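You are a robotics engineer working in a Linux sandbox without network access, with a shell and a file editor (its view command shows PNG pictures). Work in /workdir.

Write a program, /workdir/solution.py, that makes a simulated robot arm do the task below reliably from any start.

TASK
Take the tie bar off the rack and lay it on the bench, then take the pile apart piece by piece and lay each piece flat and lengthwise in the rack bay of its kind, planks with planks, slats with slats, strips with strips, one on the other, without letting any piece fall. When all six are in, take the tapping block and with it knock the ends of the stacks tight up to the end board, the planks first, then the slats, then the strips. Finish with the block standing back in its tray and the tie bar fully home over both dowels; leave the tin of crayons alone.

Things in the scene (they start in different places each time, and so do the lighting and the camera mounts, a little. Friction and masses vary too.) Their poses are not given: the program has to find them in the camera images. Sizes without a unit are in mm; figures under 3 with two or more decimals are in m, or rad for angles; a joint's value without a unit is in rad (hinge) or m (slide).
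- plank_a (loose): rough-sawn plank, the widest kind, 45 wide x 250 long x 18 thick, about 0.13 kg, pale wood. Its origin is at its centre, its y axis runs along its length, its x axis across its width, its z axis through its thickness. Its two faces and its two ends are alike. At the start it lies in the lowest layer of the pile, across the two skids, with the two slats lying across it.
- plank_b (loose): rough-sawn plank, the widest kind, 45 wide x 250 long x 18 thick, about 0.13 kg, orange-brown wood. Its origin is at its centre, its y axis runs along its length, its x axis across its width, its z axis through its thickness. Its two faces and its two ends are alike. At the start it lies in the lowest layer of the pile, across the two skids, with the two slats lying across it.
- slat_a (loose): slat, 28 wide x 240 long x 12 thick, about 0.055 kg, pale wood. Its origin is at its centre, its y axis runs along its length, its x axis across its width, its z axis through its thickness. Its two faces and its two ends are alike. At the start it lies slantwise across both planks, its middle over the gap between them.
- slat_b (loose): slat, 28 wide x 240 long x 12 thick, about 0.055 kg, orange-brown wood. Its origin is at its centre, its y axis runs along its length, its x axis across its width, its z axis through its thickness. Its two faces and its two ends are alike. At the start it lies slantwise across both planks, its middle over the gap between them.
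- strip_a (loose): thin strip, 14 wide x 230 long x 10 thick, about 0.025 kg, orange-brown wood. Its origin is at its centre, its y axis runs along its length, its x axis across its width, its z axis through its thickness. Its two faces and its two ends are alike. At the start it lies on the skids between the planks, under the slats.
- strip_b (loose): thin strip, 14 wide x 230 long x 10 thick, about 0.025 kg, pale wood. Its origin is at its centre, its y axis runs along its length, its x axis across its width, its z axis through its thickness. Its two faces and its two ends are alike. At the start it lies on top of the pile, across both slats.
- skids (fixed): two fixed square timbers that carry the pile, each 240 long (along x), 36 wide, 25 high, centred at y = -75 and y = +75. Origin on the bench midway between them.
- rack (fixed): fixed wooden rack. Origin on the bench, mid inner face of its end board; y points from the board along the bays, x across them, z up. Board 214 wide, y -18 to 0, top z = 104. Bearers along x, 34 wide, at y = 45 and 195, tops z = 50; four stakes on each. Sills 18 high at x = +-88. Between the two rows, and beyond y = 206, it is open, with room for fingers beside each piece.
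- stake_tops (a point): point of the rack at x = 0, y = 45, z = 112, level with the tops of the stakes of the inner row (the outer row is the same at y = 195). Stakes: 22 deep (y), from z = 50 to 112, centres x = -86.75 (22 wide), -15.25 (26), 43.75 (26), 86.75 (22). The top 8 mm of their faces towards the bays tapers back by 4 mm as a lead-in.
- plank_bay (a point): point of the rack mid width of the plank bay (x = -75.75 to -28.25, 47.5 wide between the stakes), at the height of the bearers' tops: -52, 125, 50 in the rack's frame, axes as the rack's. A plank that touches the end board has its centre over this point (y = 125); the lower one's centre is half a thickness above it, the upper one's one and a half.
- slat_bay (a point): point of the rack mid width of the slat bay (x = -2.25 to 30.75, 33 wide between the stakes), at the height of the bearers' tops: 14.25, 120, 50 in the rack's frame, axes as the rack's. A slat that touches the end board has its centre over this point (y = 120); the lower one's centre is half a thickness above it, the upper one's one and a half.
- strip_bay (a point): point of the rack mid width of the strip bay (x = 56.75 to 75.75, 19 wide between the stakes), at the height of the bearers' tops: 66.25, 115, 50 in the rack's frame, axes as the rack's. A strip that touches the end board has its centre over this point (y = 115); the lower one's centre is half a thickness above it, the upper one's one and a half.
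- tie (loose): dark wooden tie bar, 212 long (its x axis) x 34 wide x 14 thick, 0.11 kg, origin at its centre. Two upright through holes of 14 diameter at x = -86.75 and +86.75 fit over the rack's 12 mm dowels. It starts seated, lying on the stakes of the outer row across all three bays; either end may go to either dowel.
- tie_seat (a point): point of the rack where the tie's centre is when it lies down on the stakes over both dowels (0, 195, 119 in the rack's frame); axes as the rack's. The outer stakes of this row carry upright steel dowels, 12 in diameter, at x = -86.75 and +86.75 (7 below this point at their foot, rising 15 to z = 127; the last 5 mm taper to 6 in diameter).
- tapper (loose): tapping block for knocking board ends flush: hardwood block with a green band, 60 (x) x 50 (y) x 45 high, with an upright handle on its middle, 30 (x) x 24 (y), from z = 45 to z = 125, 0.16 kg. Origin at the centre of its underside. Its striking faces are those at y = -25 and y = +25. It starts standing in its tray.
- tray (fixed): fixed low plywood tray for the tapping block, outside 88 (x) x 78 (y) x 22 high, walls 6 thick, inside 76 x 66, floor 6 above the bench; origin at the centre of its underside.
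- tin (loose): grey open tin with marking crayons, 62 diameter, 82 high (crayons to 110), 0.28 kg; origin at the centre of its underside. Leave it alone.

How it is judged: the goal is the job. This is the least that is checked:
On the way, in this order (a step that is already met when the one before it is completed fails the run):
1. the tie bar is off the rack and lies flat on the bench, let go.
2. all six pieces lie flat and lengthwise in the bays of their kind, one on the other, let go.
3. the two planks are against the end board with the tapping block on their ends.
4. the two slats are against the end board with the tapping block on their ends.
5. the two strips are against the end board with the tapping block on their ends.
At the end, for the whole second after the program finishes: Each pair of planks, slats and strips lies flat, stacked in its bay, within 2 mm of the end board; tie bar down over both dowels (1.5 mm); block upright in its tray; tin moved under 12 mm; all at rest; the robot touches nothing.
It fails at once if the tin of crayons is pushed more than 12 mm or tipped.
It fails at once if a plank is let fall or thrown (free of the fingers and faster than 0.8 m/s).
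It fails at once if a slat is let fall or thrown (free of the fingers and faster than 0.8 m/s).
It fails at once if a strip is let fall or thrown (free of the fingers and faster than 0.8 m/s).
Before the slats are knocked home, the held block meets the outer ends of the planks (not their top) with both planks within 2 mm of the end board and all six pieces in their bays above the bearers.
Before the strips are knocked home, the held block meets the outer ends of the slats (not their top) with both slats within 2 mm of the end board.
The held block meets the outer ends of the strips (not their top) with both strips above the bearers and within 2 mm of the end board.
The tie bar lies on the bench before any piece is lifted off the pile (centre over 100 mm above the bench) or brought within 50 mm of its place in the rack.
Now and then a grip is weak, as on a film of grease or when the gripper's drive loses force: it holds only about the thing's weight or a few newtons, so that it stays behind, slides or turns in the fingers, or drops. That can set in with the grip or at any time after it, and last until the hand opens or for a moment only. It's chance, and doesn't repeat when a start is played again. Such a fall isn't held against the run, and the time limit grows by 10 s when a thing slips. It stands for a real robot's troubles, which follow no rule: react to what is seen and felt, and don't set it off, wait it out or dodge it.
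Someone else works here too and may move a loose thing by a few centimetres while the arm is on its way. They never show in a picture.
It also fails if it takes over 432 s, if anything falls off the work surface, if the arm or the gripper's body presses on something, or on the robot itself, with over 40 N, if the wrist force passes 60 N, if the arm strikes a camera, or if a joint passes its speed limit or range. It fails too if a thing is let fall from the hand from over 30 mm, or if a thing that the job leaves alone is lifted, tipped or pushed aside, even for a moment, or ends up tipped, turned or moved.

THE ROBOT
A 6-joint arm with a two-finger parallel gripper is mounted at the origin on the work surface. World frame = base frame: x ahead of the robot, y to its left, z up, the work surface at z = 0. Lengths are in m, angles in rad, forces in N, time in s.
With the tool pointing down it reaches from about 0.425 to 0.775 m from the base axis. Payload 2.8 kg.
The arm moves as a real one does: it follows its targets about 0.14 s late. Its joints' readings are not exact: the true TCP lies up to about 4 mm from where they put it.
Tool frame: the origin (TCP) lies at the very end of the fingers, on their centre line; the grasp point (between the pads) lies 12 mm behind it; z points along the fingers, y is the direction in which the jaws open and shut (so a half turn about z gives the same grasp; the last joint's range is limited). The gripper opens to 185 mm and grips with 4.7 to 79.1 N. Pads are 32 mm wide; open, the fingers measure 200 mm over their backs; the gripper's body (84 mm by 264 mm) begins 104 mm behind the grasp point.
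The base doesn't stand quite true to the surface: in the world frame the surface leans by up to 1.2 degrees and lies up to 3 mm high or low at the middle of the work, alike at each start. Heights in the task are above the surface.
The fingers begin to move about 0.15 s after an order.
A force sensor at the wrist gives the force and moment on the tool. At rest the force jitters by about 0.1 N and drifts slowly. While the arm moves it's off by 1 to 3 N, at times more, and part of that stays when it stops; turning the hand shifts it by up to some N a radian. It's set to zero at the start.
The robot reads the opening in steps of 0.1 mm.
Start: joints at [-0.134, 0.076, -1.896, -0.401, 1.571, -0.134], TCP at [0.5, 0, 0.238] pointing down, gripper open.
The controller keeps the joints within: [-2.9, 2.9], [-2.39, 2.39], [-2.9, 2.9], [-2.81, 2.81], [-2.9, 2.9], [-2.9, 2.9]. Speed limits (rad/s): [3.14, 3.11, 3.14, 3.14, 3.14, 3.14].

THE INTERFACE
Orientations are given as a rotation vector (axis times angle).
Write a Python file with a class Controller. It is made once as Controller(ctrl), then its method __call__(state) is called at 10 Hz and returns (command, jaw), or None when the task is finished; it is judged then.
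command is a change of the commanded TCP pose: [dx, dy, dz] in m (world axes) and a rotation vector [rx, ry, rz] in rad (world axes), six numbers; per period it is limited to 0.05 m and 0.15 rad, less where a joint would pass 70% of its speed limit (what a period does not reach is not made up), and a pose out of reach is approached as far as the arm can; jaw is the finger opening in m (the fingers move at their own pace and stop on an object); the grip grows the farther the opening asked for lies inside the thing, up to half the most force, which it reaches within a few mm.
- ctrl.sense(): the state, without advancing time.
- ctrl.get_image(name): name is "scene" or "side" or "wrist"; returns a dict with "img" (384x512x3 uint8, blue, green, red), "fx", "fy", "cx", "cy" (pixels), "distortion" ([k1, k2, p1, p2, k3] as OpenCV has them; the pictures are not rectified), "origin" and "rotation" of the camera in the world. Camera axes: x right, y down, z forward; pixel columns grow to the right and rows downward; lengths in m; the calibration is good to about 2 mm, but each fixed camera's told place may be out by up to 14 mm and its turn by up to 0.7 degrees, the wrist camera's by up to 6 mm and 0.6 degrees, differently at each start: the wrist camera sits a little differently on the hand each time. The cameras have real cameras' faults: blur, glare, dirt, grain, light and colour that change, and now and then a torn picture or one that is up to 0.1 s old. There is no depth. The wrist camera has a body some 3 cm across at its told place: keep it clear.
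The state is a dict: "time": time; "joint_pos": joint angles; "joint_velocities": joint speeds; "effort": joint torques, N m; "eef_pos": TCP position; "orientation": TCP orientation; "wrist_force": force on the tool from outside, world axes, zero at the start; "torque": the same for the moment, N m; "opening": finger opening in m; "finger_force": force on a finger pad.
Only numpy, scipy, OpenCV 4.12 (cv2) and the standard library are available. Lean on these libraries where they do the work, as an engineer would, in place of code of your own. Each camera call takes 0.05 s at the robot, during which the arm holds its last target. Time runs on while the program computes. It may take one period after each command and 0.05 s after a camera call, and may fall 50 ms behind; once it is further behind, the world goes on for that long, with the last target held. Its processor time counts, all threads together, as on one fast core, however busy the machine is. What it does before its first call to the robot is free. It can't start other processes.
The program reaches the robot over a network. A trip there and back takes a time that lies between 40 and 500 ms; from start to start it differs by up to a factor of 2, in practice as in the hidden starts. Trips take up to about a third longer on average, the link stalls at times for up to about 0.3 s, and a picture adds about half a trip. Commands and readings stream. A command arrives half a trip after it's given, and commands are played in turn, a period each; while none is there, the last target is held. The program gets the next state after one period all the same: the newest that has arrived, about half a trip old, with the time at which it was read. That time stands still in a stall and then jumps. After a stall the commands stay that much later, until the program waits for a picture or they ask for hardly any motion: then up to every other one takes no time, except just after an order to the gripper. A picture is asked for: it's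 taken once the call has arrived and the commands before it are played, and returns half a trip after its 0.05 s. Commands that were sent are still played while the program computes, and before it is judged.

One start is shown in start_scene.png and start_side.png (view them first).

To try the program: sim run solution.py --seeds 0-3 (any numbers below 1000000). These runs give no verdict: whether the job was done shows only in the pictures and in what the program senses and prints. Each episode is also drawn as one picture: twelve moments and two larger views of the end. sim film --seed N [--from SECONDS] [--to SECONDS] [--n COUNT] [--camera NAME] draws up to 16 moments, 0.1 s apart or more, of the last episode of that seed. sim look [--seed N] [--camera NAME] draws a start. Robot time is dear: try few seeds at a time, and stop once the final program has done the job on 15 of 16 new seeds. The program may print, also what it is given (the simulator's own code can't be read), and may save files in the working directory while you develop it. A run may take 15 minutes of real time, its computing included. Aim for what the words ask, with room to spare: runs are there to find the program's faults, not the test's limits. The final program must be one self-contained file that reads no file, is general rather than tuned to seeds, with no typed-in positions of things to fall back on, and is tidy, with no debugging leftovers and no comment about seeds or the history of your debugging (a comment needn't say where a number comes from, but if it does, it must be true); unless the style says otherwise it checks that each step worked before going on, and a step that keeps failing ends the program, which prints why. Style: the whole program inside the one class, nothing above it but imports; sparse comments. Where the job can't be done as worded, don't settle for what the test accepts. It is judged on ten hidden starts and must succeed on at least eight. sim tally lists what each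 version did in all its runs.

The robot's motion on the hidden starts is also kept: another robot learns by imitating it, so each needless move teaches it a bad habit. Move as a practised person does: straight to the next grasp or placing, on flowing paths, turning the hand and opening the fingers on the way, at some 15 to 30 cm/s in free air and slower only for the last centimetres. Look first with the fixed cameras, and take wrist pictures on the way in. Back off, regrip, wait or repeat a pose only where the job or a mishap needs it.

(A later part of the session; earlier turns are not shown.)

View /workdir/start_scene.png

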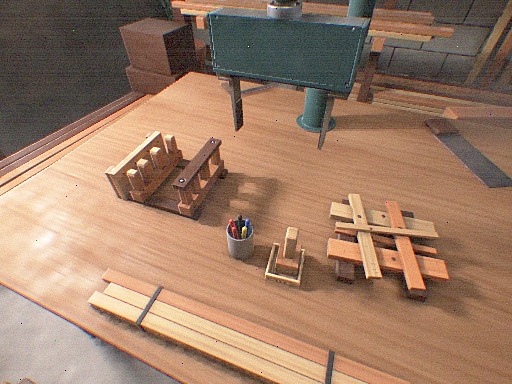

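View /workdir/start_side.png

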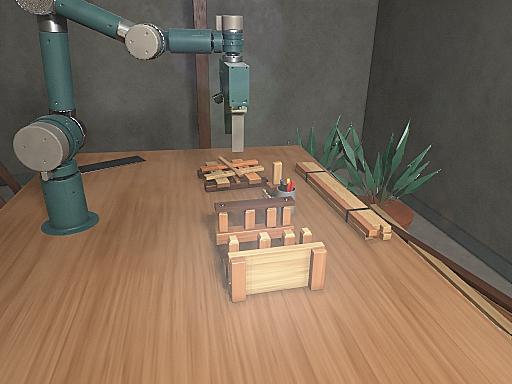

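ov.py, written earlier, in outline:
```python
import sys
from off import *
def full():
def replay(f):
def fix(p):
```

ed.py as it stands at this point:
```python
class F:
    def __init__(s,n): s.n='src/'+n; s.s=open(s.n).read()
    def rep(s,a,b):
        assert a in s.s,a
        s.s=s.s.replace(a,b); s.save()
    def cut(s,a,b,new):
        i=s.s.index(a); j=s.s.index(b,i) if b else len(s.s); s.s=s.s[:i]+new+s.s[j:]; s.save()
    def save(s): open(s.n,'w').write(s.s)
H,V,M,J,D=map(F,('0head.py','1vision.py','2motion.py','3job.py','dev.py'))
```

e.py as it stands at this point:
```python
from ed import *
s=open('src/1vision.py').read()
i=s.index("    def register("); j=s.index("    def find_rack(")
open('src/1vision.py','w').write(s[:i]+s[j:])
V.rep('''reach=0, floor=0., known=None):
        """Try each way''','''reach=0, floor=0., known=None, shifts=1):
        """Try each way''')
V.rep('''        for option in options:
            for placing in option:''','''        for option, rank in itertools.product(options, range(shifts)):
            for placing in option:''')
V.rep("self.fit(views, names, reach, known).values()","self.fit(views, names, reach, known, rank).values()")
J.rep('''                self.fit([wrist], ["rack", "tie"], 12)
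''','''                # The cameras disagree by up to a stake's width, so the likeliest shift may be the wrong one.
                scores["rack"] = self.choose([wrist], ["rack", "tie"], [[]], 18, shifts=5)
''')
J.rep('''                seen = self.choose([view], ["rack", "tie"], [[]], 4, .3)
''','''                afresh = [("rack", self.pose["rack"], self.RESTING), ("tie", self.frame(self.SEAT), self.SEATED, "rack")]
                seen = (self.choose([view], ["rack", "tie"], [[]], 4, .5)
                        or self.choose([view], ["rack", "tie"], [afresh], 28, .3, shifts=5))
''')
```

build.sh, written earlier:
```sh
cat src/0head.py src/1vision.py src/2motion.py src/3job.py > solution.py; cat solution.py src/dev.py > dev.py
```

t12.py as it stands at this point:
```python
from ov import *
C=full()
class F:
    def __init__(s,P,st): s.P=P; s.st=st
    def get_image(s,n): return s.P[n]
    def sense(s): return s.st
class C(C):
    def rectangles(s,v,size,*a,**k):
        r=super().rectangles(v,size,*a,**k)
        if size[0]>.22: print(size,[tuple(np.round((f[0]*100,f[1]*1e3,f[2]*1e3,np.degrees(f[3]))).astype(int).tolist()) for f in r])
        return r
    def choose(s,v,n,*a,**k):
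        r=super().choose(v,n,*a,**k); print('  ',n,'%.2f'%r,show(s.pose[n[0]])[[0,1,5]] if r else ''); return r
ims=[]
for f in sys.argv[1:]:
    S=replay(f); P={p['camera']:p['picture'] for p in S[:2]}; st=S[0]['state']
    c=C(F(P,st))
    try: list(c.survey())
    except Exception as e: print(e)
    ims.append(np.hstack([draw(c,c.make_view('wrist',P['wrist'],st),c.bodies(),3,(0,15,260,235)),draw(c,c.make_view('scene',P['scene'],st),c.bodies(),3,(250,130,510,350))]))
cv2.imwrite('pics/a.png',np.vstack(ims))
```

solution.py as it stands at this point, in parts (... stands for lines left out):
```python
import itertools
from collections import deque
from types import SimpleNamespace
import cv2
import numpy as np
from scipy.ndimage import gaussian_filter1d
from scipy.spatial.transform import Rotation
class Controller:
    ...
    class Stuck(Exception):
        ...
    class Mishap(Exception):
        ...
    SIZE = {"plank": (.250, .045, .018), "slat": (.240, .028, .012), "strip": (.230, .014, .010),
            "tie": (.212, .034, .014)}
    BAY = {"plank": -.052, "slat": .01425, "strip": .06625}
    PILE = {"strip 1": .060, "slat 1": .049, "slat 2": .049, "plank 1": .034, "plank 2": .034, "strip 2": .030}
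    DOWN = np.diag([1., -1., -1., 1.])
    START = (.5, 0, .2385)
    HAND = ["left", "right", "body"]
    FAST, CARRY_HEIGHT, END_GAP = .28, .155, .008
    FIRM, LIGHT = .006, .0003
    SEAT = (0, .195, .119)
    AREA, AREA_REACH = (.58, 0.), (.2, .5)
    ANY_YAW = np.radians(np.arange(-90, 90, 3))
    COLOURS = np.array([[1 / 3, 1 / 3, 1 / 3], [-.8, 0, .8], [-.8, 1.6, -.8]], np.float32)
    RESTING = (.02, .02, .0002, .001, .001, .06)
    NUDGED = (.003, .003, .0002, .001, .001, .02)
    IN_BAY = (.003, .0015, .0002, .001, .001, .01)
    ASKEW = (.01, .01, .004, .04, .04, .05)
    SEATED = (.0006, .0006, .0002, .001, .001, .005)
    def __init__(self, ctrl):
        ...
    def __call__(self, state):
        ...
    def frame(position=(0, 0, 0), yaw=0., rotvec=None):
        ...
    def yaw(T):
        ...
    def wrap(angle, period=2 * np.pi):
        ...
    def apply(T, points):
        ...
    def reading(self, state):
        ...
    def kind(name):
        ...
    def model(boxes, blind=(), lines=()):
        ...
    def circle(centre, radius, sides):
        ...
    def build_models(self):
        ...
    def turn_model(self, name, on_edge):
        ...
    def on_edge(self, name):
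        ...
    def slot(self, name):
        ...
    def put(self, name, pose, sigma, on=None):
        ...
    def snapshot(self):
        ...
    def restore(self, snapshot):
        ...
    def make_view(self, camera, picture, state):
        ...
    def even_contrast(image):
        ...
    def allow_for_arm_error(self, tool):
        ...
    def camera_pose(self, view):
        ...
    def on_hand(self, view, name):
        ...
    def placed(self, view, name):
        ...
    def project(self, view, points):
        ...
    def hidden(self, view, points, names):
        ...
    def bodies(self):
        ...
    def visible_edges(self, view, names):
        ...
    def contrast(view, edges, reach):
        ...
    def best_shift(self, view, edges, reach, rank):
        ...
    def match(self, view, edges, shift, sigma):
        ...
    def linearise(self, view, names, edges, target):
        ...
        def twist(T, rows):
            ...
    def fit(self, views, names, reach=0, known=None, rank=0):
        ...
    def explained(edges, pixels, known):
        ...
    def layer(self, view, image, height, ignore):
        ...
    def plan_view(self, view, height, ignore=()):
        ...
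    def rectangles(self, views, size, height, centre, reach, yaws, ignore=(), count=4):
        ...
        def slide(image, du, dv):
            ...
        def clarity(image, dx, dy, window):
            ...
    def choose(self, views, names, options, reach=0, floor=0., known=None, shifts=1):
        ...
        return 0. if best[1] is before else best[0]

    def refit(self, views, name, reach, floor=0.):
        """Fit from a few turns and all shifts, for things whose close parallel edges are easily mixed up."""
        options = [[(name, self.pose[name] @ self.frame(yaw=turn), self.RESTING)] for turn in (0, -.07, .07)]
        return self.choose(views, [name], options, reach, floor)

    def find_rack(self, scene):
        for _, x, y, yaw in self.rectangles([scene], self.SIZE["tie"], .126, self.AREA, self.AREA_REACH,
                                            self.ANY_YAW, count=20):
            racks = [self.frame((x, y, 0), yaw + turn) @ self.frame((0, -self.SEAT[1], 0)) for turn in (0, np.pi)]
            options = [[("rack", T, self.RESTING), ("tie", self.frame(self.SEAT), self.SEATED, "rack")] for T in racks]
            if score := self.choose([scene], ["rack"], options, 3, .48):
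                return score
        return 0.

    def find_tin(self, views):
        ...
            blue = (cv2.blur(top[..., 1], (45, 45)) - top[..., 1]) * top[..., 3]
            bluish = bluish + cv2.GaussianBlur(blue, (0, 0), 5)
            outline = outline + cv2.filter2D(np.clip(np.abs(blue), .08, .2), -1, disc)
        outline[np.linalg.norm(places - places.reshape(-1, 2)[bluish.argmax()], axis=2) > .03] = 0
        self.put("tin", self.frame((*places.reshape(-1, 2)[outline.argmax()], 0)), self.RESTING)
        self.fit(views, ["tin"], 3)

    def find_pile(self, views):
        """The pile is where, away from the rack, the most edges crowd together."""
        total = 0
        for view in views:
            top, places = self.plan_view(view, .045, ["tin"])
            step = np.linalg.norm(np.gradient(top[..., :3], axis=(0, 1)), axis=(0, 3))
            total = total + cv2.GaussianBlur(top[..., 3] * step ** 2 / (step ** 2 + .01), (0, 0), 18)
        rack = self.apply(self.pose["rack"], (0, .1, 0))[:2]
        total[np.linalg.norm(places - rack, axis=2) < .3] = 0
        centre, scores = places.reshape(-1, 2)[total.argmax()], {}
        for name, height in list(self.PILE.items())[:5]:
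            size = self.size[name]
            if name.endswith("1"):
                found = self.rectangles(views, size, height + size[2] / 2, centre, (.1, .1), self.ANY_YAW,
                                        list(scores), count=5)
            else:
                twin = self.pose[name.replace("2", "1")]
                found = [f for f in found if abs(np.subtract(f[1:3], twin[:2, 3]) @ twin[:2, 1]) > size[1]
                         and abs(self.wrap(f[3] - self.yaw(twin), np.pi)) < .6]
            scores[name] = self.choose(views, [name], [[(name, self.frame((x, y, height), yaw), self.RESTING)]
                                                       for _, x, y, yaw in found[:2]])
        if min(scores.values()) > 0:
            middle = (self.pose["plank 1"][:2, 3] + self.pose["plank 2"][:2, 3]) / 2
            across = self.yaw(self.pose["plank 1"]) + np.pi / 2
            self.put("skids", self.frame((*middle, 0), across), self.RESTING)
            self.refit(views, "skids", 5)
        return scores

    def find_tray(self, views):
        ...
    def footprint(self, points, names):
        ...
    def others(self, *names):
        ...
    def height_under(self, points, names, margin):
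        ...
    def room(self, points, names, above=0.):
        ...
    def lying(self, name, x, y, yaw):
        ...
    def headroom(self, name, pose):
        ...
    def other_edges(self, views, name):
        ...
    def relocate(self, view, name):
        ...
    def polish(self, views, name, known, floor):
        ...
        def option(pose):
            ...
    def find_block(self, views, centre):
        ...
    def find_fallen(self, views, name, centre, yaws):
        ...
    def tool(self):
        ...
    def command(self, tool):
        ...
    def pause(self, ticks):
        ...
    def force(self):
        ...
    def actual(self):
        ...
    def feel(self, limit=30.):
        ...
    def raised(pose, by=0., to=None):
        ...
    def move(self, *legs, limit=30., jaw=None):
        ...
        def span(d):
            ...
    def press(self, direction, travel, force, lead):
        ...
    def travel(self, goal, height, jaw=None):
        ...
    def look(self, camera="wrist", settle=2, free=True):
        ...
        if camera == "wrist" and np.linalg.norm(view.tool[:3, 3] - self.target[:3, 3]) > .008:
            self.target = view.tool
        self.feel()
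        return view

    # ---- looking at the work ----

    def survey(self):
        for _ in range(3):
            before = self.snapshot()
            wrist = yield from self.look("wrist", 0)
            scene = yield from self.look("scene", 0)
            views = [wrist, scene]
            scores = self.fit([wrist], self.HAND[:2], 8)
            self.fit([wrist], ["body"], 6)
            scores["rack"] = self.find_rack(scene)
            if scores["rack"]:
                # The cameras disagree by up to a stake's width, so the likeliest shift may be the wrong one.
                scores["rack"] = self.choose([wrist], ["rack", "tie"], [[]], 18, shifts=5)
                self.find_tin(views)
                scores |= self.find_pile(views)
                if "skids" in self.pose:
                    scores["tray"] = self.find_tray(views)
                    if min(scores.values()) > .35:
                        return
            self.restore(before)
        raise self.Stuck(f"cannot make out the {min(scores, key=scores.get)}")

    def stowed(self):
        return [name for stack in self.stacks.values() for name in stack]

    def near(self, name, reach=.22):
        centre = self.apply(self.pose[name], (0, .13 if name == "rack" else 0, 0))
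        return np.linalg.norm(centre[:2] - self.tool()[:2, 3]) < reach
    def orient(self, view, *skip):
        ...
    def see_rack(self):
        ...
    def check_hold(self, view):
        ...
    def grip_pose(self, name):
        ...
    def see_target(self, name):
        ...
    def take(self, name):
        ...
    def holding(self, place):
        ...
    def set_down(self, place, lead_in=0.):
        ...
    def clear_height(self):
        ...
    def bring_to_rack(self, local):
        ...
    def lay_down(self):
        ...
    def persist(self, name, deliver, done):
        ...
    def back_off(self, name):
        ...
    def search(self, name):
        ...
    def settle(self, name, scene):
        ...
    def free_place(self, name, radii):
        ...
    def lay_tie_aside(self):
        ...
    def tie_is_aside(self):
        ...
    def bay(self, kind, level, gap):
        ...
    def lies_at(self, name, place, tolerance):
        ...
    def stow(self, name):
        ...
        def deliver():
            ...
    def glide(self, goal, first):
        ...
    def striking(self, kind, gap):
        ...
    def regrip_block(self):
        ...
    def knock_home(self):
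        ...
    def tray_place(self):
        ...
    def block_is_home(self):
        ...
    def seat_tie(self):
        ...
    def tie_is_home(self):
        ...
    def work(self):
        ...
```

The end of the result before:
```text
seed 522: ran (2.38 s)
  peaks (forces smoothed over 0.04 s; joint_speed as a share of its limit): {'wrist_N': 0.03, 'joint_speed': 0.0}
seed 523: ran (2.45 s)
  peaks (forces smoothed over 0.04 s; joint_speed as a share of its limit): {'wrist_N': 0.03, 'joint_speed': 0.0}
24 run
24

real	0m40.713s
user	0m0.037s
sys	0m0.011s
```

```bash
cd /workdir && cat > t13.py <<'E'
from ov import *
import glob
from multiprocessing import Pool
C=full()
class F:
    def __init__(s,P,st): s.P=P; s.st=st
    def get_image(s,n): return s.P[n]
    def sense(s): return s.st
def one(f):
    P,st=pickle.load(open(f,'rb')); c=C(F(P,st)); t=time.process_time()
    try: list(c.survey())
    except Exception as e: return f+' FAIL '+repr(e),None
    t=time.process_time()-t
    v=c.make_view('wrist',P['wrist'],st); b=c.snapshot(); sc=c.fit([v],c.bodies()); c.restore(b)
    inv=np.linalg.inv(c.pose['skids'])
    rel=' '.join('%s'%str(np.round(np.r_[(inv@c.pose[n])[:2,3]*1e3,np.degrees(c.wrap(c.yaw(inv@c.pose[n])+(n[1]!='l' or n[0]=='p')*np.pi/2,np.pi))]).astype(int).tolist()).replace(' ','') for n in list(c.PILE)[:5])
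    return '%s %.1f '%(f[2:-4],t)+' '.join('%s%d'%(a[:2]+a[-1],b*100) for a,b in sc.items() if a not in c.HAND)+' '+rel, draw(c,v,c.bodies(),1.5,(0,15,512,250))
R=Pool(8).map(one,sorted(glob.glob('s/*.pkl')))
for i,(l,_) in enumerate(R): print(i,l)
ims=[r[1] for r in R if r[1] is not None]; ims+=[0*ims[0]]*(-len(ims)%18)
for k in range(len(ims)//18): cv2.imwrite('pics/s%d.png'%k,np.vstack([np.hstack(ims[i:i+3]) for i in range(18*k,18*k+18,3)]))
E
nproc; cat off.py; OMP_NUM_THREADS=1 python3 t13.py
```

```text
4
import numpy as np,cv2,pickle,time
from ld import load
np.set_printoptions(precision=4,suppress=True,linewidth=200)
def mk():
    src=open('src/0head.py').read()+open('src/1vision.py').read()+"    def start_job(self): pass\n"
    g={}; exec(src,g); return g['Controller']
def draw(c,v,names,s=3,crop=None):
    im=cv2.resize(np.clip(255*(v.raw/255)**.7,0,255).astype(np.uint8),None,fx=s,fy=s,interpolation=cv2.INTER_CUBIC)
    e=c.visible_edges(v,names)
    for p,a in zip(e.uv,e.along):
        f=lambda q:tuple((((q+.5)*s-.5)*16).astype(int).tolist())
        cv2.line(im,f(p-a*.3),f(p+a*.3),(255,80,0),1,cv2.LINE_AA,4)
    if crop: im=im[crop[1]*s:crop[3]*s,crop[0]*s:crop[2]*s]
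    return im
def show(T): return np.r_[T[:3,3]*1e3,np.degrees(cv2.Rodrigues(T[:3,:3].copy())[0].ravel())].round(2)
multiprocessing.pool.RemoteTraceback: 
"""
Traceback (most recent call last):
  File "/workdir/t13.py", line 17, in one
    return '%s %.1f '%(f[2:-4],t)+' '.join('%s%d'%(a[:2]+a[-1],b*100) for a,b in sc.items() if a not in c.HAND)+' '+rel, draw(c,v,c.bodies(),1.5,(0,15,512,250))
                                                                                                                         ~~~~^^^^^^^^^^^^^^^^^^^^^^^^^^^^^^^^^^^
  File "/workdir/off.py", line 13, in draw
    if crop: im=im[crop[1]*s:crop[3]*s,crop[0]*s:crop[2]*s]
                ~~^^^^^^^^^^^^^^^^^^^^^^^^^^^^^^^^^^^^^^^^^
TypeError: slice indices must be integers or None or have an __index__ method
"""

The above exception was the direct cause of the following exception:

Traceback (most recent call last):
  File "/workdir/t13.py", line 18, in <module>
    R=Pool(8).map(one,sorted(glob.glob('s/*.pkl')))
TypeError: slice indices must be integers or None or have an __index__ method
```

```bash
cd /workdir && sed -i 's/draw(c,v,c.bodies(),1.5,(0,15,512,250))/cv2.resize(draw(c,v,c.bodies(),2,(0,15,512,250)),None,fx=.66,fy=.66,interpolation=cv2.INTER_AREA)/; s/Pool(8)/Pool(4)/' t13.py; OMP_NUM_THREADS=1 python3 t13.py
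```

```text
0 10010_1599 2.3 rak69 sks56 try72 blk54 tin56 tie61 st168 sl162 sl256 pl167 pl268 [-8,-8,-12] [2,41,10] [3,-44,14] [57,7,-2] [-58,3,1]
1 10021_1659 2.5 rak65 sks40 try71 blk58 tin64 tie67 st159 sl126 sl243 pl157 pl251 [-5,4,-1] [-4,43,9] [-6,-42,6] [-58,-8,-2] [58,-5,-3]
2 10023_1923 2.1 rak59 sks57 try72 blk56 tin27 tie65 st169 sl159 sl260 pl164 pl267 [5,-7,5] [-4,-42,8] [-1,43,5] [-61,7,1] [58,9,1]
3 10030_1715 2.3 rak60 sks62 try66 blk42 tin31 tie64 st165 sl160 sl254 pl165 pl265 [-5,-2,7] [-3,-46,12] [-4,42,10] [58,1,3] [-56,-4,1]
4 10046_1378 2.4 rak59 sks51 try73 blk60 tin25 tie70 st178 sl157 sl256 pl169 pl272 [1,-6,-3] [-5,-43,12] [-5,43,12] [-61,-8,0] [56,-7,3]
5 10129_1701 2.6 rak63 sks57 try69 blk58 tin52 tie72 st175 sl155 sl263 pl166 pl258 [-5,4,14] [-2,-43,6] [2,43,7] [59,-6,3] [-59,-8,3]
6 9714_1515 2.9 rak61 sks50 try70 blk57 tin45 tie61 st174 sl161 sl263 pl171 pl257 [7,1,-2] [0,43,10] [2,-42,9] [-57,0,2] [57,8,-2]
7 9749_1789 2.2 rak60 sks58 try74 blk57 tin26 tie60 st173 sl160 sl264 pl167 pl261 [3,5,13] [-4,44,9] [3,-45,12] [-57,-1,-1] [58,-5,0]
8 9777_1607 2.4 rak66 sks62 try75 blk59 tin56 tie71 st172 sl165 sl261 pl173 pl261 [1,5,12] [0,-42,14] [-3,43,14] [59,-5,1] [-59,8,2]
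9 9777_1867 2.5 rak70 sks62 try78 blk69 tin56 tie70 st162 sl160 sl253 pl176 pl254 [5,-1,-8] [0,43,7] [0,-41,9] [-56,0,1] [61,1,-1]
10 9783_1744 2.2 rak68 sks64 try73 blk46 tin57 tie67 st175 sl161 sl262 pl171 pl269 [8,-2,13] [0,-44,11] [3,41,11] [-59,1,2] [60,-1,3]
11 9788_1795 2.3 rak62 sks64 try70 blk56 tin51 tie70 st166 sl169 sl256 pl168 pl271 [5,-9,-10] [0,-44,7] [2,44,8] [-57,-6,-3] [60,2,3]
12 9797_1728 2.3 rak64 sks60 try74 blk69 tin62 tie66 st173 sl159 sl259 pl178 pl261 [1,7,-15] [-4,-44,10] [0,44,9] [-58,-1,2] [57,6,0]
13 9810_1750 1.9 rak66 sks48 try68 blk50 tin64 tie66 st168 sl160 sl250 pl171 pl264 [6,-7,10] [-2,-44,6] [-2,40,12] [-60,-1,3] [58,-2,-1]
14 9820_1794 1.8 rak60 sks55 try68 blk54 tin54 tie68 st173 sl162 sl263 pl170 pl270 [-5,-8,-14] [-1,-45,5] [0,42,11] [59,7,-2] [-59,-4,0]
15 9835_1596 2.1 rak68 sks55 try75 blk48 tin71 tie61 st180 sl168 sl262 pl176 pl255 [4,2,-4] [-4,44,8] [2,-43,13] [-58,-5,2] [58,3,2]
16 s/9869_1788.pkl FAIL Stuck('cannot make out the rack')
17 9876_1718 2.7 rak59 sks59 try75 blk64 tin56 tie65 st165 sl167 sl262 pl173 pl271 [5,-6,-14] [1,-42,8] [0,44,5] [57,7,2] [-59,-8,2]
18 9892_1494 2.9 rak68 sks65 try70 blk49 tin55 tie65 st178 sl165 sl266 pl172 pl258 [3,2,-14] [1,-44,11] [2,43,8] [-56,-9,1] [58,8,1]
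19 9912_1753 2.1 rak58 sks57 try75 blk68 tin52 tie56 st164 sl159 sl264 pl173 pl261 [-1,-6,3] [2,41,14] [2,-41,9] [-60,-2,-1] [56,2,-1]
20 9927_1520 2.2 rak62 sks66 try75 blk61 tin47 tie66 st175 sl165 sl262 pl173 pl274 [0,1,-2] [-3,-43,10] [-1,43,7] [57,-7,-1] [-60,-6,0]
21 9957_1696 2.2 rak63 sks55 try73 blk59 tin54 tie69 st168 sl163 sl258 pl165 pl255 [5,-2,-12] [2,-44,14] [0,41,7] [-56,-8,1] [57,-1,-1]
22 s/9977_1804.pkl FAIL Stuck('cannot make out the rack')
23 9983_1540 2.3 rak59 sks52 try80 blk64 tin52 tie62 st174 sl166 sl261 pl170 pl271 [-1,-3,-7] [-4,-41,7] [0,44,5] [-58,3,1] [58,2,0]
24 r10064_1603 2.3 rak70 sks51 try52 blk55 tin65 tie70 st171 sl161 sl259 pl169 pl272 [1,-4,1] [-3,43,8] [0,-43,13] [-59,5,0] [60,8,1]
25 r10102_1641 2.2 rak59 sks47 try72 blk57 tin49 tie70 st172 sl160 sl257 pl173 pl259 [-1,-5,13] [3,-45,13] [-5,42,9] [58,-1,2] [-59,9,-2]
26 r9606_1624 1.8 rak41 sks51 try62 blk45 tin69 tie59 st158 sl153 sl258 pl172 pl253 [-4,6,-12] [-3,43,14] [4,-42,9] [-57,-3,2] [61,-6,2]
27 r9641_1704 2.1 rak53 sks50 try71 blk51 tin72 tie68 st173 sl160 sl265 pl172 pl251 [-5,-2,2] [-3,43,11] [3,-41,5] [-60,-3,1] [58,-4,-1]
28 r9670_1505 1.9 rak59 sks51 try67 blk56 tin64 tie68 st176 sl163 sl261 pl175 pl265 [-5,2,-3] [0,-43,10] [0,43,4] [60,5,3] [-60,-2,0]
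29 r9818_1609 1.8 rak55 sks46 try66 blk60 tin57 tie68 st174 sl172 sl258 pl171 pl263 [4,2,-15] [2,44,10] [1,-43,6] [-60,6,0] [56,-1,-1]
30 r9837_1720 2.4 rak66 sks46 try65 blk48 tin55 tie66 st171 sl130 sl256 pl163 pl264 [7,-7,-6] [3,-46,5] [3,42,11] [-59,-1,3] [58,2,-1]
31 r9943_1380 2.6 rak55 sks42 try69 blk55 tin69 tie72 st159 sl154 sl253 pl166 pl251 [-3,1,1] [1,42,11] [-1,-44,6] [-59,0,-2] [57,10,0]
32 r9982_1816 2.2 rak61 sks51 try73 blk63 tin50 tie69 st171 sl167 sl261 pl166 pl261 [-3,-8,0] [-3,-45,11] [-1,43,6] [57,1,1] [-60,-8,0]
33 s/r9983_1727.pkl FAIL KeyError('slat 2')
```

```bash
cd /workdir && sed -i "s/S=replay(f); P={p\['camera'\]:p\['picture'\] for p in S\[:2\]}; st=S\[0\]\['state'\]/P,st=pickle.load(open(f,'rb'))/; s/if size\[0\]>.22/if size[0]>.2/; s/3,(0,15,260,235)/2,(0,0,512,300)/; s/3,(250,130,510,350)/2,(0,50,512,350)/" t12.py; python3 t12.py s/9869_1788.pkl s/9977_1804.pkl s/10046_1378.pkl s/10021_1659.pkl| cut -c1-330 | uniq -c
```

View /workdir/pics/a.png

```text
      1 (0.212, 0.034, 0.014) [(62, 561, 227, -75), (61, 660, 241, -75), (58, 524, -229, -3), (56, 616, 201, 30), (55, 675, 187, -75), (52, 591, 269, 30), (46, 665, 204, -69), (45, 543, 292, -75), (45, 233, -273, 33), (45, 690, 137, -69), (43, 448, -225, -3), (43, 576, 227, -63), (42, 640, 253, 33), (42, 615, 236, -81), (42, 705, 202, -
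     20    ['rack'] 0.00 
      1 'left'
      1 (0.212, 0.034, 0.014) [(66, 660, 260, -90), (64, 597, 307, 15), (64, 496, -224, 0), (60, 604, 231, 9), (59, 553, 258, 87), (58, 576, -224, 0), (56, 582, 270, 15), (56, 658, 196, 87), (55, 620, 268, -90), (54, 664, -204, -90), (53, 570, -182, -12), (52, 624, 270, 69), (52, 664, -128, -90), (52, 637, 233, 12), (51, 568, -168, 0), 
      1    ['rack'] 0.51 [459.31 263.29 -90.06]
      1    ['rack', 'tie'] 0.17 [454.13 284.13 -89.79]
      1 (0.23, 0.014, 0.01) [(45, 420, -345, 72), (42, 432, -311, 72), (41, 410, -341, 84), (40, 509, -403, 45), (40, 461, -367, 45)]
      1    ['strip 1'] 0.48 [ 421.11 -347.1    74.34]
      1 (0.24, 0.028, 0.012) [(46, 443, -482, 0), (45, 467, -452, 0), (43, 446, -455, 3), (40, 469, -320, -81), (39, 496, -322, 78)]
      1    ['slat 1'] 0.48 [ 441.91 -484.47   -1.12]
      1    ['slat 2'] 0.47 [ 444.92 -455.42   -0.03]
      1 (0.25, 0.045, 0.018) [(39, 461, -323, 0), (37, 386, -304, 51), (35, 451, -376, 78), (34, 463, -324, 75), (34, 433, -359, -75)]
      1    ['plank 1'] 0.48 [ 384.85 -306.29   54.02]
      1    ['plank 2'] 0.43 [ 449.94 -374.49   79.12]
      1    ['skids'] 0.47 [ 422.73 -353.33  143.53]
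      1    ['tray', 'block'] 0.51 [664.36  96.94 -91.52]
      1 'left'
      1 (0.212, 0.034, 0.014) [(70, 508, -237, -3), (67, 659, 248, -87), (66, 524, -236, 0), (63, 595, 216, 12), (62, 556, 244, -90), (60, 579, -240, -3), (60, 597, 290, 15), (56, 512, -294, 45), (55, 662, 174, -84), (54, 588, -194, -12), (53, 662, 193, -87), (53, 552, -319, 72), (53, 629, -283, 60), (53, 672, 112, -81), (51, 620, 274, 
      1    ['rack'] 0.63 [ 518.71 -419.44   -2.88]
      1    ['rack', 'tie'] 0.64 [ 518.36 -416.34   -2.37]
      1 (0.23, 0.014, 0.01) [(56, 538, 272, -90), (46, 511, 267, -75), (43, 551, 270, 81), (43, 554, 272, -81), (41, 536, 267, -75)]
      1    ['strip 1'] 0.76 [536.69 271.23 -90.15]
      1 (0.24, 0.028, 0.012) [(63, 532, 232, 15), (62, 531, 319, 15), (46, 607, 249, 12), (45, 561, 236, 18), (43, 640, 239, -84)]
      1    ['slat 1'] 0.65 [532.53 233.88  14.44]
      1    ['slat 2'] 0.59 [528.2  319.97  14.74]
      1 (0.25, 0.045, 0.018) [(66, 591, 273, -84), (64, 475, 265, -87), (50, 600, 189, -84), (50, 597, 213, -84), (41, 494, 271, 15)]
      1    ['plank 1'] 0.79 [474.86 265.93 -87.3 ]
      1    ['plank 2'] 0.75 [591.77 272.59 -84.55]
      1    ['skids'] 0.65 [535.06 276.4    2.75]
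      1    ['tray', 'block'] 0.69 [673.78  87.79  15.54]
      1 (0.212, 0.034, 0.014) [(69, 648, 252, 81), (64, 508, -220, 0), (59, 600, 292, 0), (58, 553, 263, 81), (52, 614, 266, 81), (50, 608, 260, 0), (50, 625, 337, 81), (49, 584, 221, 3), (49, 641, 209, 81), (48, 596, -220, 0), (47, 564, 260, 0), (47, 638, 261, -3), (46, 670, 336, 75), (46, 603, 199, 81), (45, 631, 282, 18), (44, 719, 1
      1    ['rack'] 0.00 
      1    ['rack'] 0.67 [ 516.11 -407.83   -1.25]
      1    ['rack', 'tie'] 0.66 [ 522.72 -419.23   -0.92]
      1 (0.23, 0.014, 0.01) [(60, 536, 257, 81), (46, 545, 337, 84), (44, 540, 295, 84), (40, 537, 222, 0), (40, 557, 252, 69)]
      1    ['strip 1'] 0.61 [531.68 256.12  81.51]
      1 (0.24, 0.028, 0.012) [(61, 537, 303, 0), (52, 524, 217, 3), (42, 572, 220, 3), (42, 621, 303, 0), (42, 577, 304, 3)]
      1    ['slat 1'] 0.62 [526.31 217.56   1.72]
      1    ['slat 2'] 0.57 [538.76 301.8   -0.77]
      1 (0.25, 0.045, 0.018) [(62, 588, 264, 81), (56, 472, 274, 81), (45, 580, 211, 81), (44, 603, 356, 81), (41, 487, 369, 81)]
      1    ['plank 1'] 0.69 [586.19 261.71  81.11]
      1    ['plank 2'] 0.65 [470.74 273.06  80.12]
      1    ['skids'] 0.53 [527.46 261.21 172.87]
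      1    ['tray', 'block'] 0.63 [680.17  86.55  -0.93]
```

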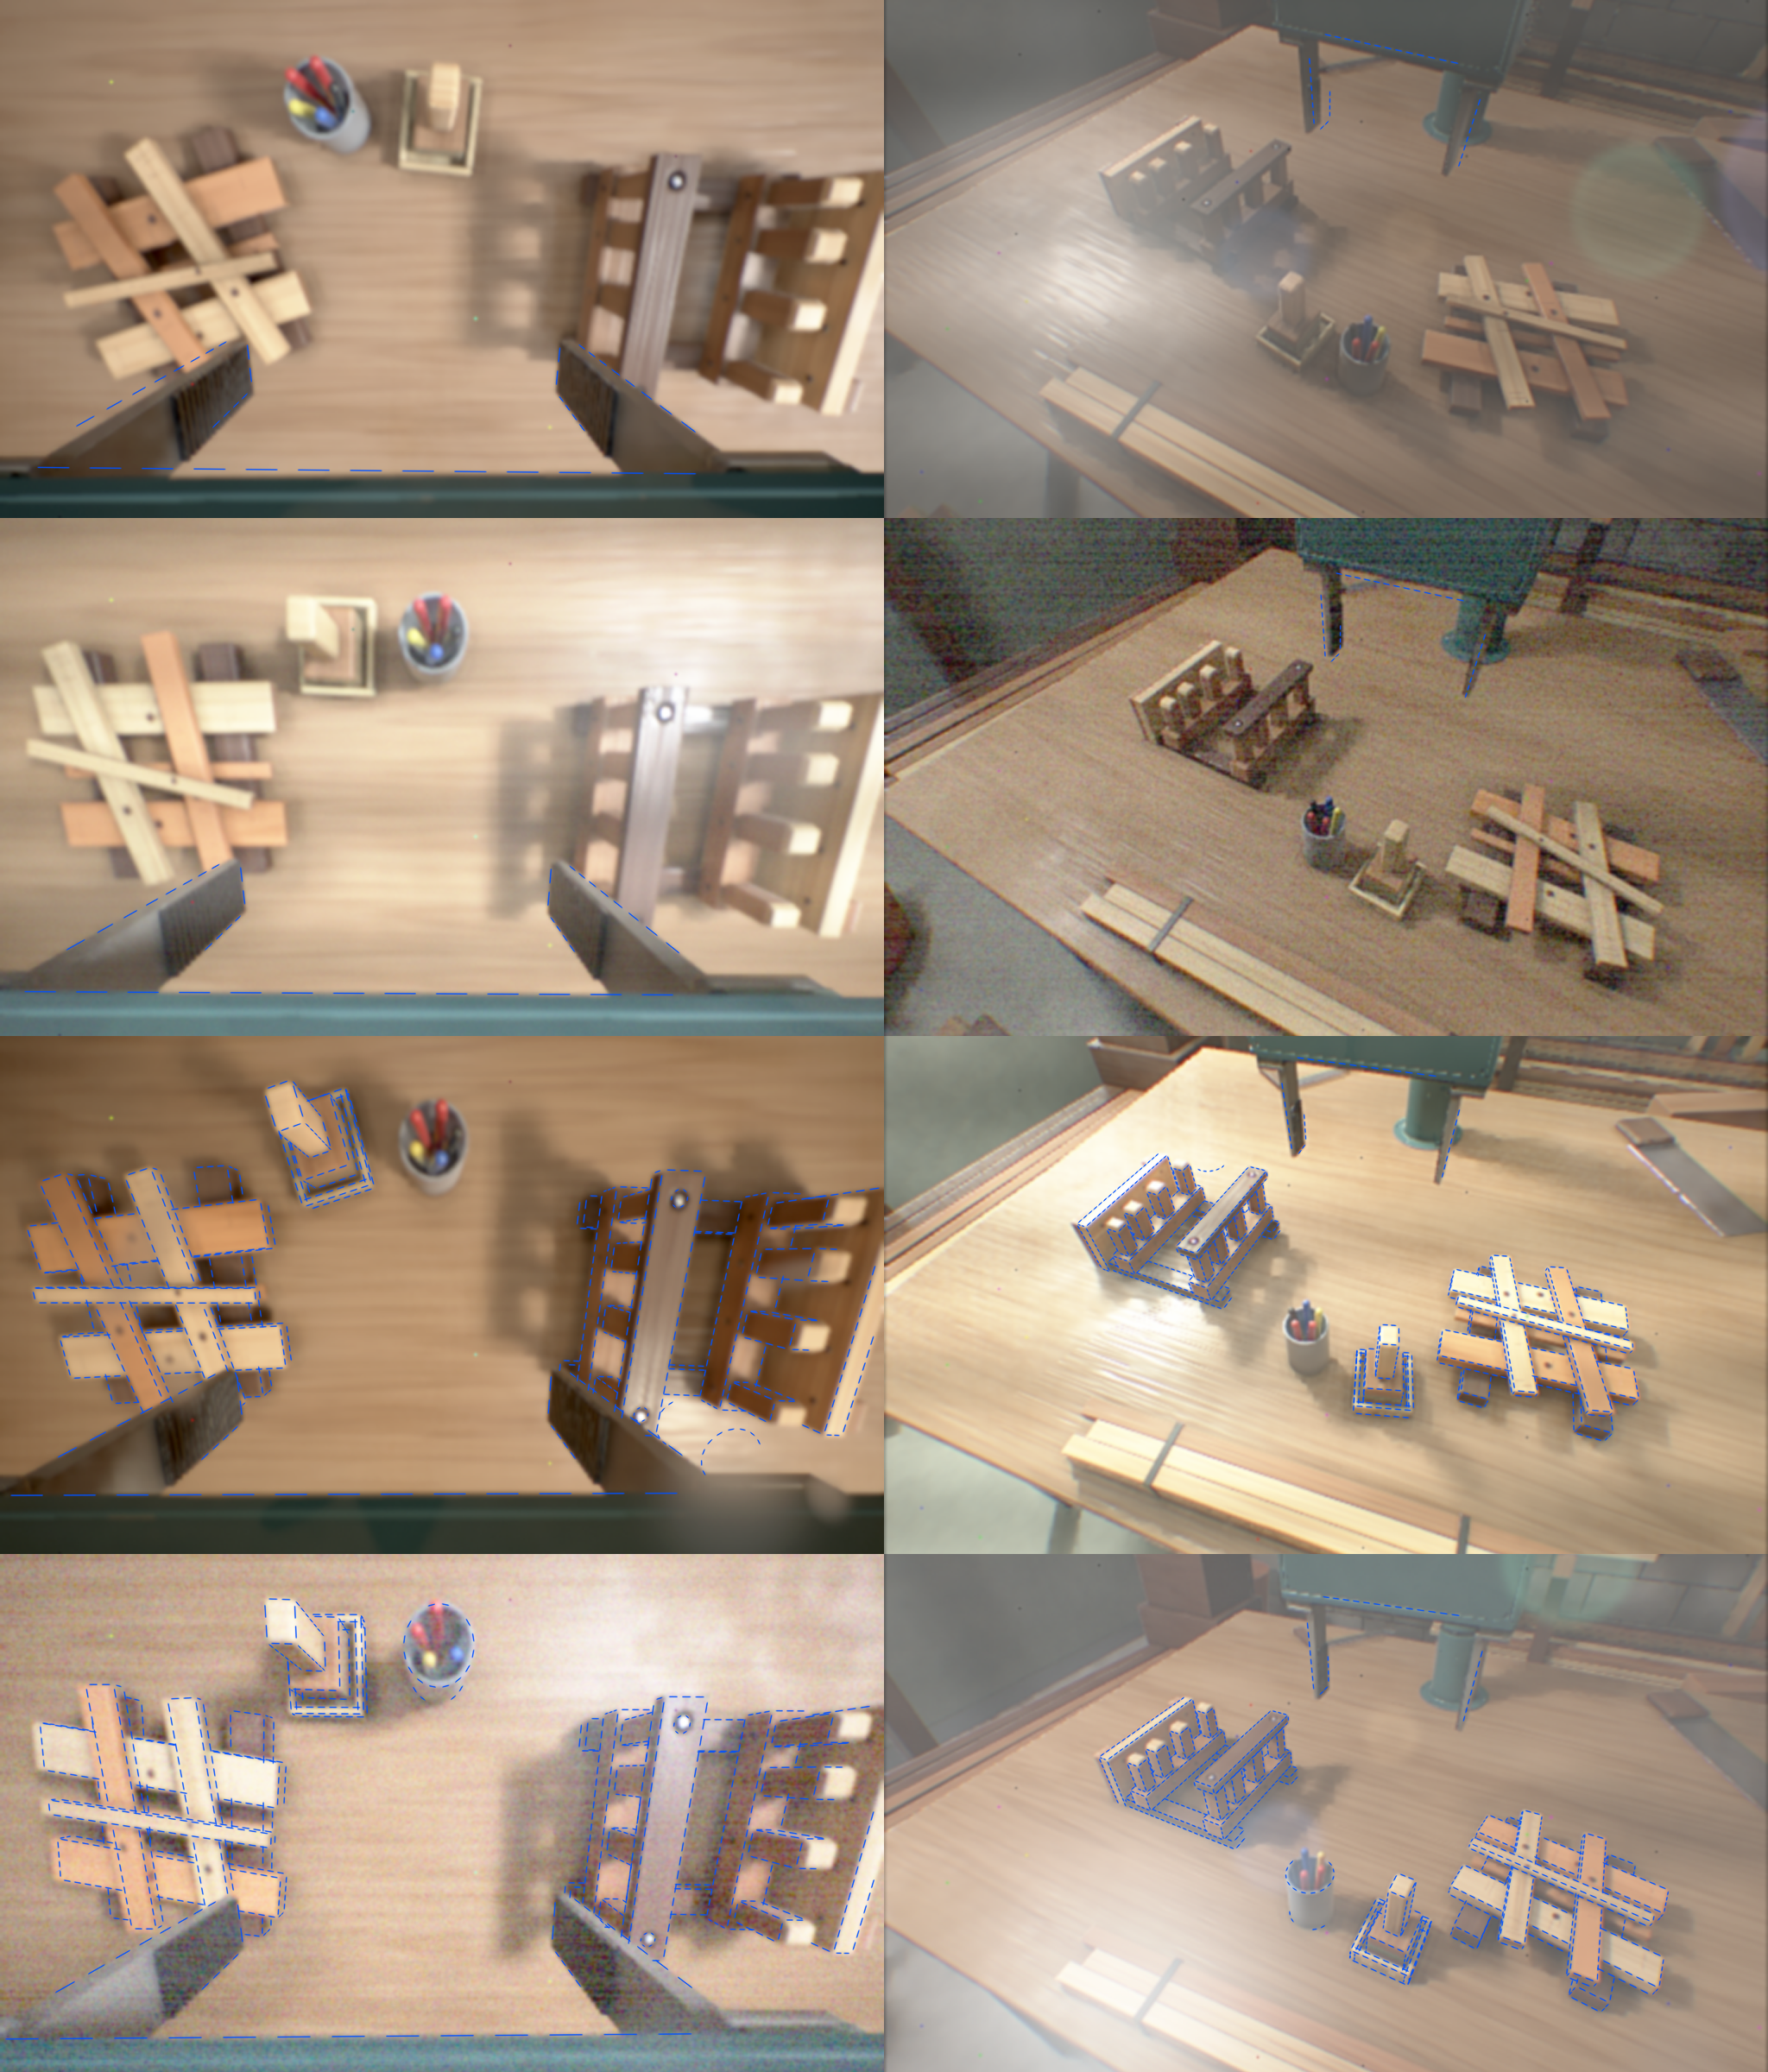

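```bash
cd /workdir && cat > e.py <<'E'
from ed import *
V.cut("    def find_rack(self, scene):","    def find_pile(",'''    def find_rack(self, views):
        """Find the rack by its tie bar in one picture and bring the other picture into line with it."""
        names, before = ["rack", "tie"], self.snapshot()
        best = 0., before
        for first, second in (views, views[::-1]):
            found = self.rectangles([first], self.SIZE["tie"], .126, self.AREA, self.AREA_REACH, self.ANY_YAW, count=10)
            racks = [self.frame((x, y, 0), yaw + turn) @ self.frame((0, -self.SEAT[1], 0))
                     for _, x, y, yaw in found for turn in (0, np.pi)]
            options = [[("rack", T, self.RESTING), ("tie", self.frame(self.SEAT), self.SEATED, "rack")] for T in racks]
            if self.choose([first], ["rack"], options, 5):
                # The cameras disagree by up to a stake's width, so the likeliest shift may be the wrong one.
                self.choose([second], names, [[]], 18, shifts=5)
                score = np.mean(list(self.fit(views, names).values()))
                if score > best[0]:
                    best = score, self.snapshot()
            self.restore(before)
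            if best[0] > .56:
                break
        self.restore(best[1])
        return best[0]

    def find_tin(self, views):
        """The tin is bluish among all the wood, with its axis within that outline at every height; so is glare."""
        bluish = outline = 0
        disc = cv2.getStructuringElement(cv2.MORPH_ELLIPSE, (15, 15)).astype(np.float32)
        for view, height in itertools.product(views, (0, .04, .08)):
            top, places = self.plan_view(view, height, ["rack", "tie"])
            blue = (cv2.blur(top[..., 1], (45, 45)) - top[..., 1]) * top[..., 3]
            bluish = bluish + cv2.GaussianBlur(blue, (0, 0), 5)
            outline = outline + cv2.filter2D(np.clip(np.abs(blue), .08, .2), -1, disc)
        places, bluish, options = places.reshape(-1, 2), bluish.ravel(), []
        for _ in range(5):
            distance = np.linalg.norm(places - places[bluish.argmax()], axis=1)
            options.append([("tin", self.frame((*places[(outline.ravel() * (distance < .03)).argmax()], 0)), self.RESTING)])
            bluish[distance < .07] = -np.inf
        return self.choose(views, ["tin"], options, 3)

''')
V.rep('''            scores[name] = self.choose(views, [name], [[(name, self.frame((x, y, height), yaw), self.RESTING)]
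                                                       for _, x, y, yaw in found[:2]])
        if min(scores.values()) > 0:
            middle = (self.pose["plank 1"][:2, 3] + self.pose["plank 2"][:2, 3]) / 2
            across = self.yaw(self.pose["plank 1"]) + np.pi / 2
            self.put("skids", self.frame((*middle, 0), across), self.RESTING)
            self.refit(views, "skids", 5)
''','''            options = [[(name, self.frame((x, y, height), yaw), self.RESTING)]
                       for merit, x, y, yaw in found[:3] if merit > found[0][0] - .06]
            scores[name] = max(self.choose(views, [name], options, 3), 0.)
            if not scores[name]:
                return scores
        middle = (self.pose["plank 1"][:2, 3] + self.pose["plank 2"][:2, 3]) / 2
        self.put("skids", self.frame((*middle, 0), self.yaw(self.pose["plank 1"]) + np.pi / 2), self.RESTING)
        self.refit(views, "skids", 5)
'''.replace("max(self.choose(views, [name], options, 3), 0.)","self.choose(views, [name], options, 3)"))
J.cut("    def survey(self):","    def stowed(",'''    def survey(self):
        before = self.snapshot()
        for _ in range(3):
            self.mount = None
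            views = [(yield from self.look("wrist", 0)), (yield from self.look("scene", 0))]
            scores = self.fit(views[:1], self.HAND[:2], 8)
            self.fit(views[:1], ["body"], 6)
            scores["rack"] = self.find_rack(views)
            if min(scores.values()) > .35:
                scores["tin"] = self.find_tin(views)
            if min(scores.values()) > .35:
                scores |= self.find_pile(views)
            if min(scores.values()) > .35:
                scores["tray"] = self.find_tray(views)
            if min(scores.values()) > .35:
                return
            self.restore(before)
        raise self.Stuck(f"cannot make out the {min(scores, key=scores.get)}")

''')
E
python3 e.py; sh build.sh; sed -i "s/^class F:/class C(C):\n    line=''\n    def find_rack(s,v):\n        r=super().find_rack(v); s.line+='R%d '%(r*100); return r\n    def find_tin(s,v):\n        r=super().find_tin(v); s.line+='T%d '%(r*100); return r\n    def find_pile(s,v):\n        r=super().find_pile(v); s.line+='P%d '%(min(r.values())*100); return r\n    def find_tray(s,v):\n        r=super().find_tray(v); s.line+='Y%d '%(r*100); return r\nclass F:/; s/(f\[2:-4\],t)+/(f[2:-4],t)+c.line+/; s/' FAIL '+/' FAIL '+c.line+/" t13.py; OMP_NUM_THREADS=1 python3 t13.py
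```

```text
0 10010_1599 3.3 R71 T67 P61 Y66 rak69 sks56 try72 blk53 tin53 tie61 st168 sl162 sl256 pl168 pl268 [-8,-8,-12] [2,41,10] [3,-44,14] [57,7,-2] [-58,3,1]
1 10021_1659 3.6 R61 T45 P54 Y48 rak48 sks43 try49 blk39 tin61 tie50 st141 sl139 sl246 pl140 pl226 [-3,5,-1] [-1,44,9] [-2,-43,7] [58,-4,-2] [-56,-8,-1]
2 10023_1923 3.2 R63 T59 P57 Y67 rak55 sks57 try72 blk53 tin59 tie59 st168 sl159 sl260 pl167 pl262 [5,-8,5] [-6,-43,8] [-4,41,5] [57,9,1] [-61,7,2]
3 s/10030_1715.pkl FAIL R57 T45 P0 R57 T45 P0 R57 T45 P0 Stuck('cannot make out the plank 2')
4 10046_1378 4.8 R67 T61 P55 Y69 rak59 sks51 try72 blk60 tin56 tie70 st178 sl156 sl254 pl168 pl271 [1,-6,-3] [-5,-43,12] [-6,43,12] [-61,-8,0] [56,-6,3]
5 10129_1701 3.5 R77 T58 P61 Y69 rak63 sks56 try70 blk57 tin57 tie71 st175 sl153 sl264 pl167 pl257 [-5,4,14] [-3,-43,6] [3,44,7] [59,-6,2] [-60,-8,3]
6 9714_1515 3.3 R66 T56 P62 Y66 rak61 sks50 try70 blk56 tin60 tie57 st174 sl163 sl261 pl170 pl257 [7,2,-3] [3,-42,9] [0,44,10] [-57,1,2] [57,9,-2]
7 9749_1789 3.4 R71 T60 P65 Y65 rak60 sks57 try74 blk55 tin46 tie60 st173 sl159 sl263 pl166 pl261 [3,6,13] [-4,45,9] [3,-45,13] [-57,-1,-1] [58,-5,0]
8 9777_1607 3.8 R74 T60 P60 Y68 rak66 sks62 try75 blk58 tin56 tie72 st172 sl165 sl261 pl173 pl261 [1,6,12] [0,-42,14] [-3,43,14] [59,-5,1] [-59,9,2]
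9 9777_1867 3.2 R72 T57 P56 Y70 rak70 sks62 try78 blk70 tin56 tie71 st162 sl159 sl252 pl176 pl254 [5,-1,-8] [-1,43,7] [-1,-42,10] [-56,0,1] [61,1,-1]
10 9783_1744 4.0 R67 T61 P59 Y61 rak68 sks65 try73 blk54 tin58 tie69 st175 sl161 sl263 pl171 pl267 [8,-1,13] [-1,-44,11] [3,42,11] [-59,1,2] [59,0,3]
11 9788_1795 3.1 R65 T63 P65 Y65 rak62 sks66 try70 blk56 tin52 tie69 st164 sl169 sl256 pl170 pl272 [5,-7,-10] [0,-44,7] [2,44,8] [-57,-6,-3] [60,2,3]
12 9797_1728 3.7 R58 T61 P50 Y66 rak55 sks47 try73 blk70 tin56 tie62 st177 sl159 sl253 pl169 pl253 [2,6,-15] [-4,-46,10] [-2,41,9] [-58,-3,2] [56,6,0]
13 9810_1750 3.2 R65 T62 P56 Y63 rak66 sks48 try68 blk52 tin63 tie66 st168 sl159 sl258 pl171 pl264 [6,-8,10] [-2,-44,6] [-3,43,12] [-60,0,2] [58,-3,-1]
14 9820_1794 3.5 R73 T59 P62 Y65 rak60 sks55 try68 blk54 tin59 tie61 st172 sl163 sl263 pl170 pl270 [-5,-8,-14] [-1,-44,5] [0,42,11] [59,7,-2] [-59,-4,0]
15 9835_1596 3.5 R66 T62 P61 Y60 rak69 sks55 try74 blk46 tin70 tie63 st180 sl168 sl262 pl177 pl255 [4,3,-4] [-4,44,8] [2,-43,13] [-58,-5,2] [58,3,2]
16 9869_1788 2.5 R59 T60 P58 Y60 rak66 sks52 try75 blk67 tin64 tie71 st178 sl164 sl259 pl175 pl269 [-5,3,-7] [2,-43,13] [-4,43,13] [-59,5,1] [56,-10,-2]
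17 9876_1718 2.7 R61 T64 P58 Y62 rak39 sks55 try70 blk66 tin63 tie58 st167 sl164 sl260 pl170 pl262 [6,-7,-13] [1,-42,8] [-1,43,5] [-58,-9,2] [57,7,2]
18 9892_1494 5.1 R70 T59 P65 Y65 rak68 sks65 try70 blk49 tin55 tie66 st177 sl165 sl265 pl172 pl258 [3,2,-14] [3,43,8] [1,-44,11] [-56,-8,1] [58,8,1]
19 9912_1753 3.2 R65 T60 P59 Y59 rak59 sks55 try75 blk68 tin62 tie53 st163 sl162 sl260 pl171 pl264 [-2,-8,3] [1,-42,8] [4,41,14] [-60,-3,-1] [56,2,-2]
20 9927_1520 3.1 R72 T59 P51 Y68 rak65 sks57 try75 blk57 tin52 tie63 st172 sl162 sl254 pl173 pl268 [1,1,-3] [1,45,8] [-1,-42,9] [-59,-4,0] [58,-7,-2]
21 9957_1696 3.2 R70 T58 P56 Y68 rak64 sks55 try73 blk60 tin54 tie65 st167 sl162 sl255 pl164 pl254 [5,-1,-12] [3,-44,14] [0,42,7] [-57,-7,1] [57,0,-1]
22 s/9977_1804.pkl FAIL R55 T56 P0 R55 T56 P0 R55 T56 P0 Stuck('cannot make out the plank 2')
23 9983_1540 3.1 R66 T68 P62 Y66 rak59 sks52 try80 blk64 tin53 tie59 st175 sl165 sl261 pl170 pl270 [0,-4,-6] [-3,-42,8] [1,44,6] [58,2,0] [-58,2,2]
24 r10064_1603 3.2 R71 T65 P60 Y55 rak70 sks50 try40 blk57 tin60 tie71 st170 sl159 sl261 pl172 pl269 [2,-4,1] [0,-43,14] [-3,42,8] [60,8,1] [-58,5,0]
25 r10102_1641 3.8 R60 T55 P51 Y52 rak33 sks48 try69 blk41 tin50 tie54 st159 sl143 sl246 pl173 pl239 [-16,-3,13] [-4,47,9] [4,-41,12] [58,1,3] [-66,9,2]
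26 r9606_1624 4.5 R63 T65 P63 Y63 rak41 sks51 try62 blk45 tin68 tie63 st158 sl155 sl258 pl172 pl253 [-4,6,-12] [-3,43,14] [4,-42,9] [-57,-3,2] [61,-6,2]
27 r9641_1704 3.9 R67 T70 P67 Y67 rak53 sks49 try71 blk50 tin69 tie68 st173 sl165 sl260 pl172 pl251 [-5,-2,2] [3,-41,5] [-3,43,11] [-60,-3,1] [58,-4,-1]
28 r9670_1505 3.2 R69 T70 P62 Y65 rak59 sks52 try67 blk56 tin63 tie66 st176 sl163 sl262 pl175 pl265 [-5,3,-4] [0,-43,10] [0,43,4] [60,6,3] [-59,-1,0]
29 r9818_1609 3.0 R66 T59 P65 Y70 rak55 sks45 try66 blk60 tin61 tie67 st174 sl159 sl271 pl170 pl264 [4,2,-15] [2,-43,6] [2,43,10] [-60,6,0] [56,-1,-1]
30 r9837_1720 3.2 R70 T60 P64 Y64 rak66 sks44 try67 blk48 tin54 tie65 st178 sl162 sl262 pl172 pl271 [7,-6,-6] [1,-44,5] [1,43,11] [57,3,-1] [-59,0,3]
31 r9943_1380 3.4 R74 T67 P60 Y71 rak55 sks45 try69 blk55 tin67 tie70 st159 sl153 sl252 pl164 pl251 [-3,1,1] [-1,-43,6] [0,42,12] [-59,0,-2] [57,10,0]
32 r9982_1816 3.1 R75 T58 P64 Y71 rak61 sks51 try73 blk63 tin50 tie65 st171 sl167 sl261 pl166 pl261 [-3,-8,0] [-2,-44,11] [0,43,6] [57,1,1] [-60,-8,0]
33 r9983_1727 2.9 R72 T72 P60 Y65 rak57 sks49 try66 blk59 tin54 tie68 st159 sl165 sl259 pl163 pl266 [6,-2,18] [1,-45,8] [0,43,6] [-59,9,-1] [57,-7,2]
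```

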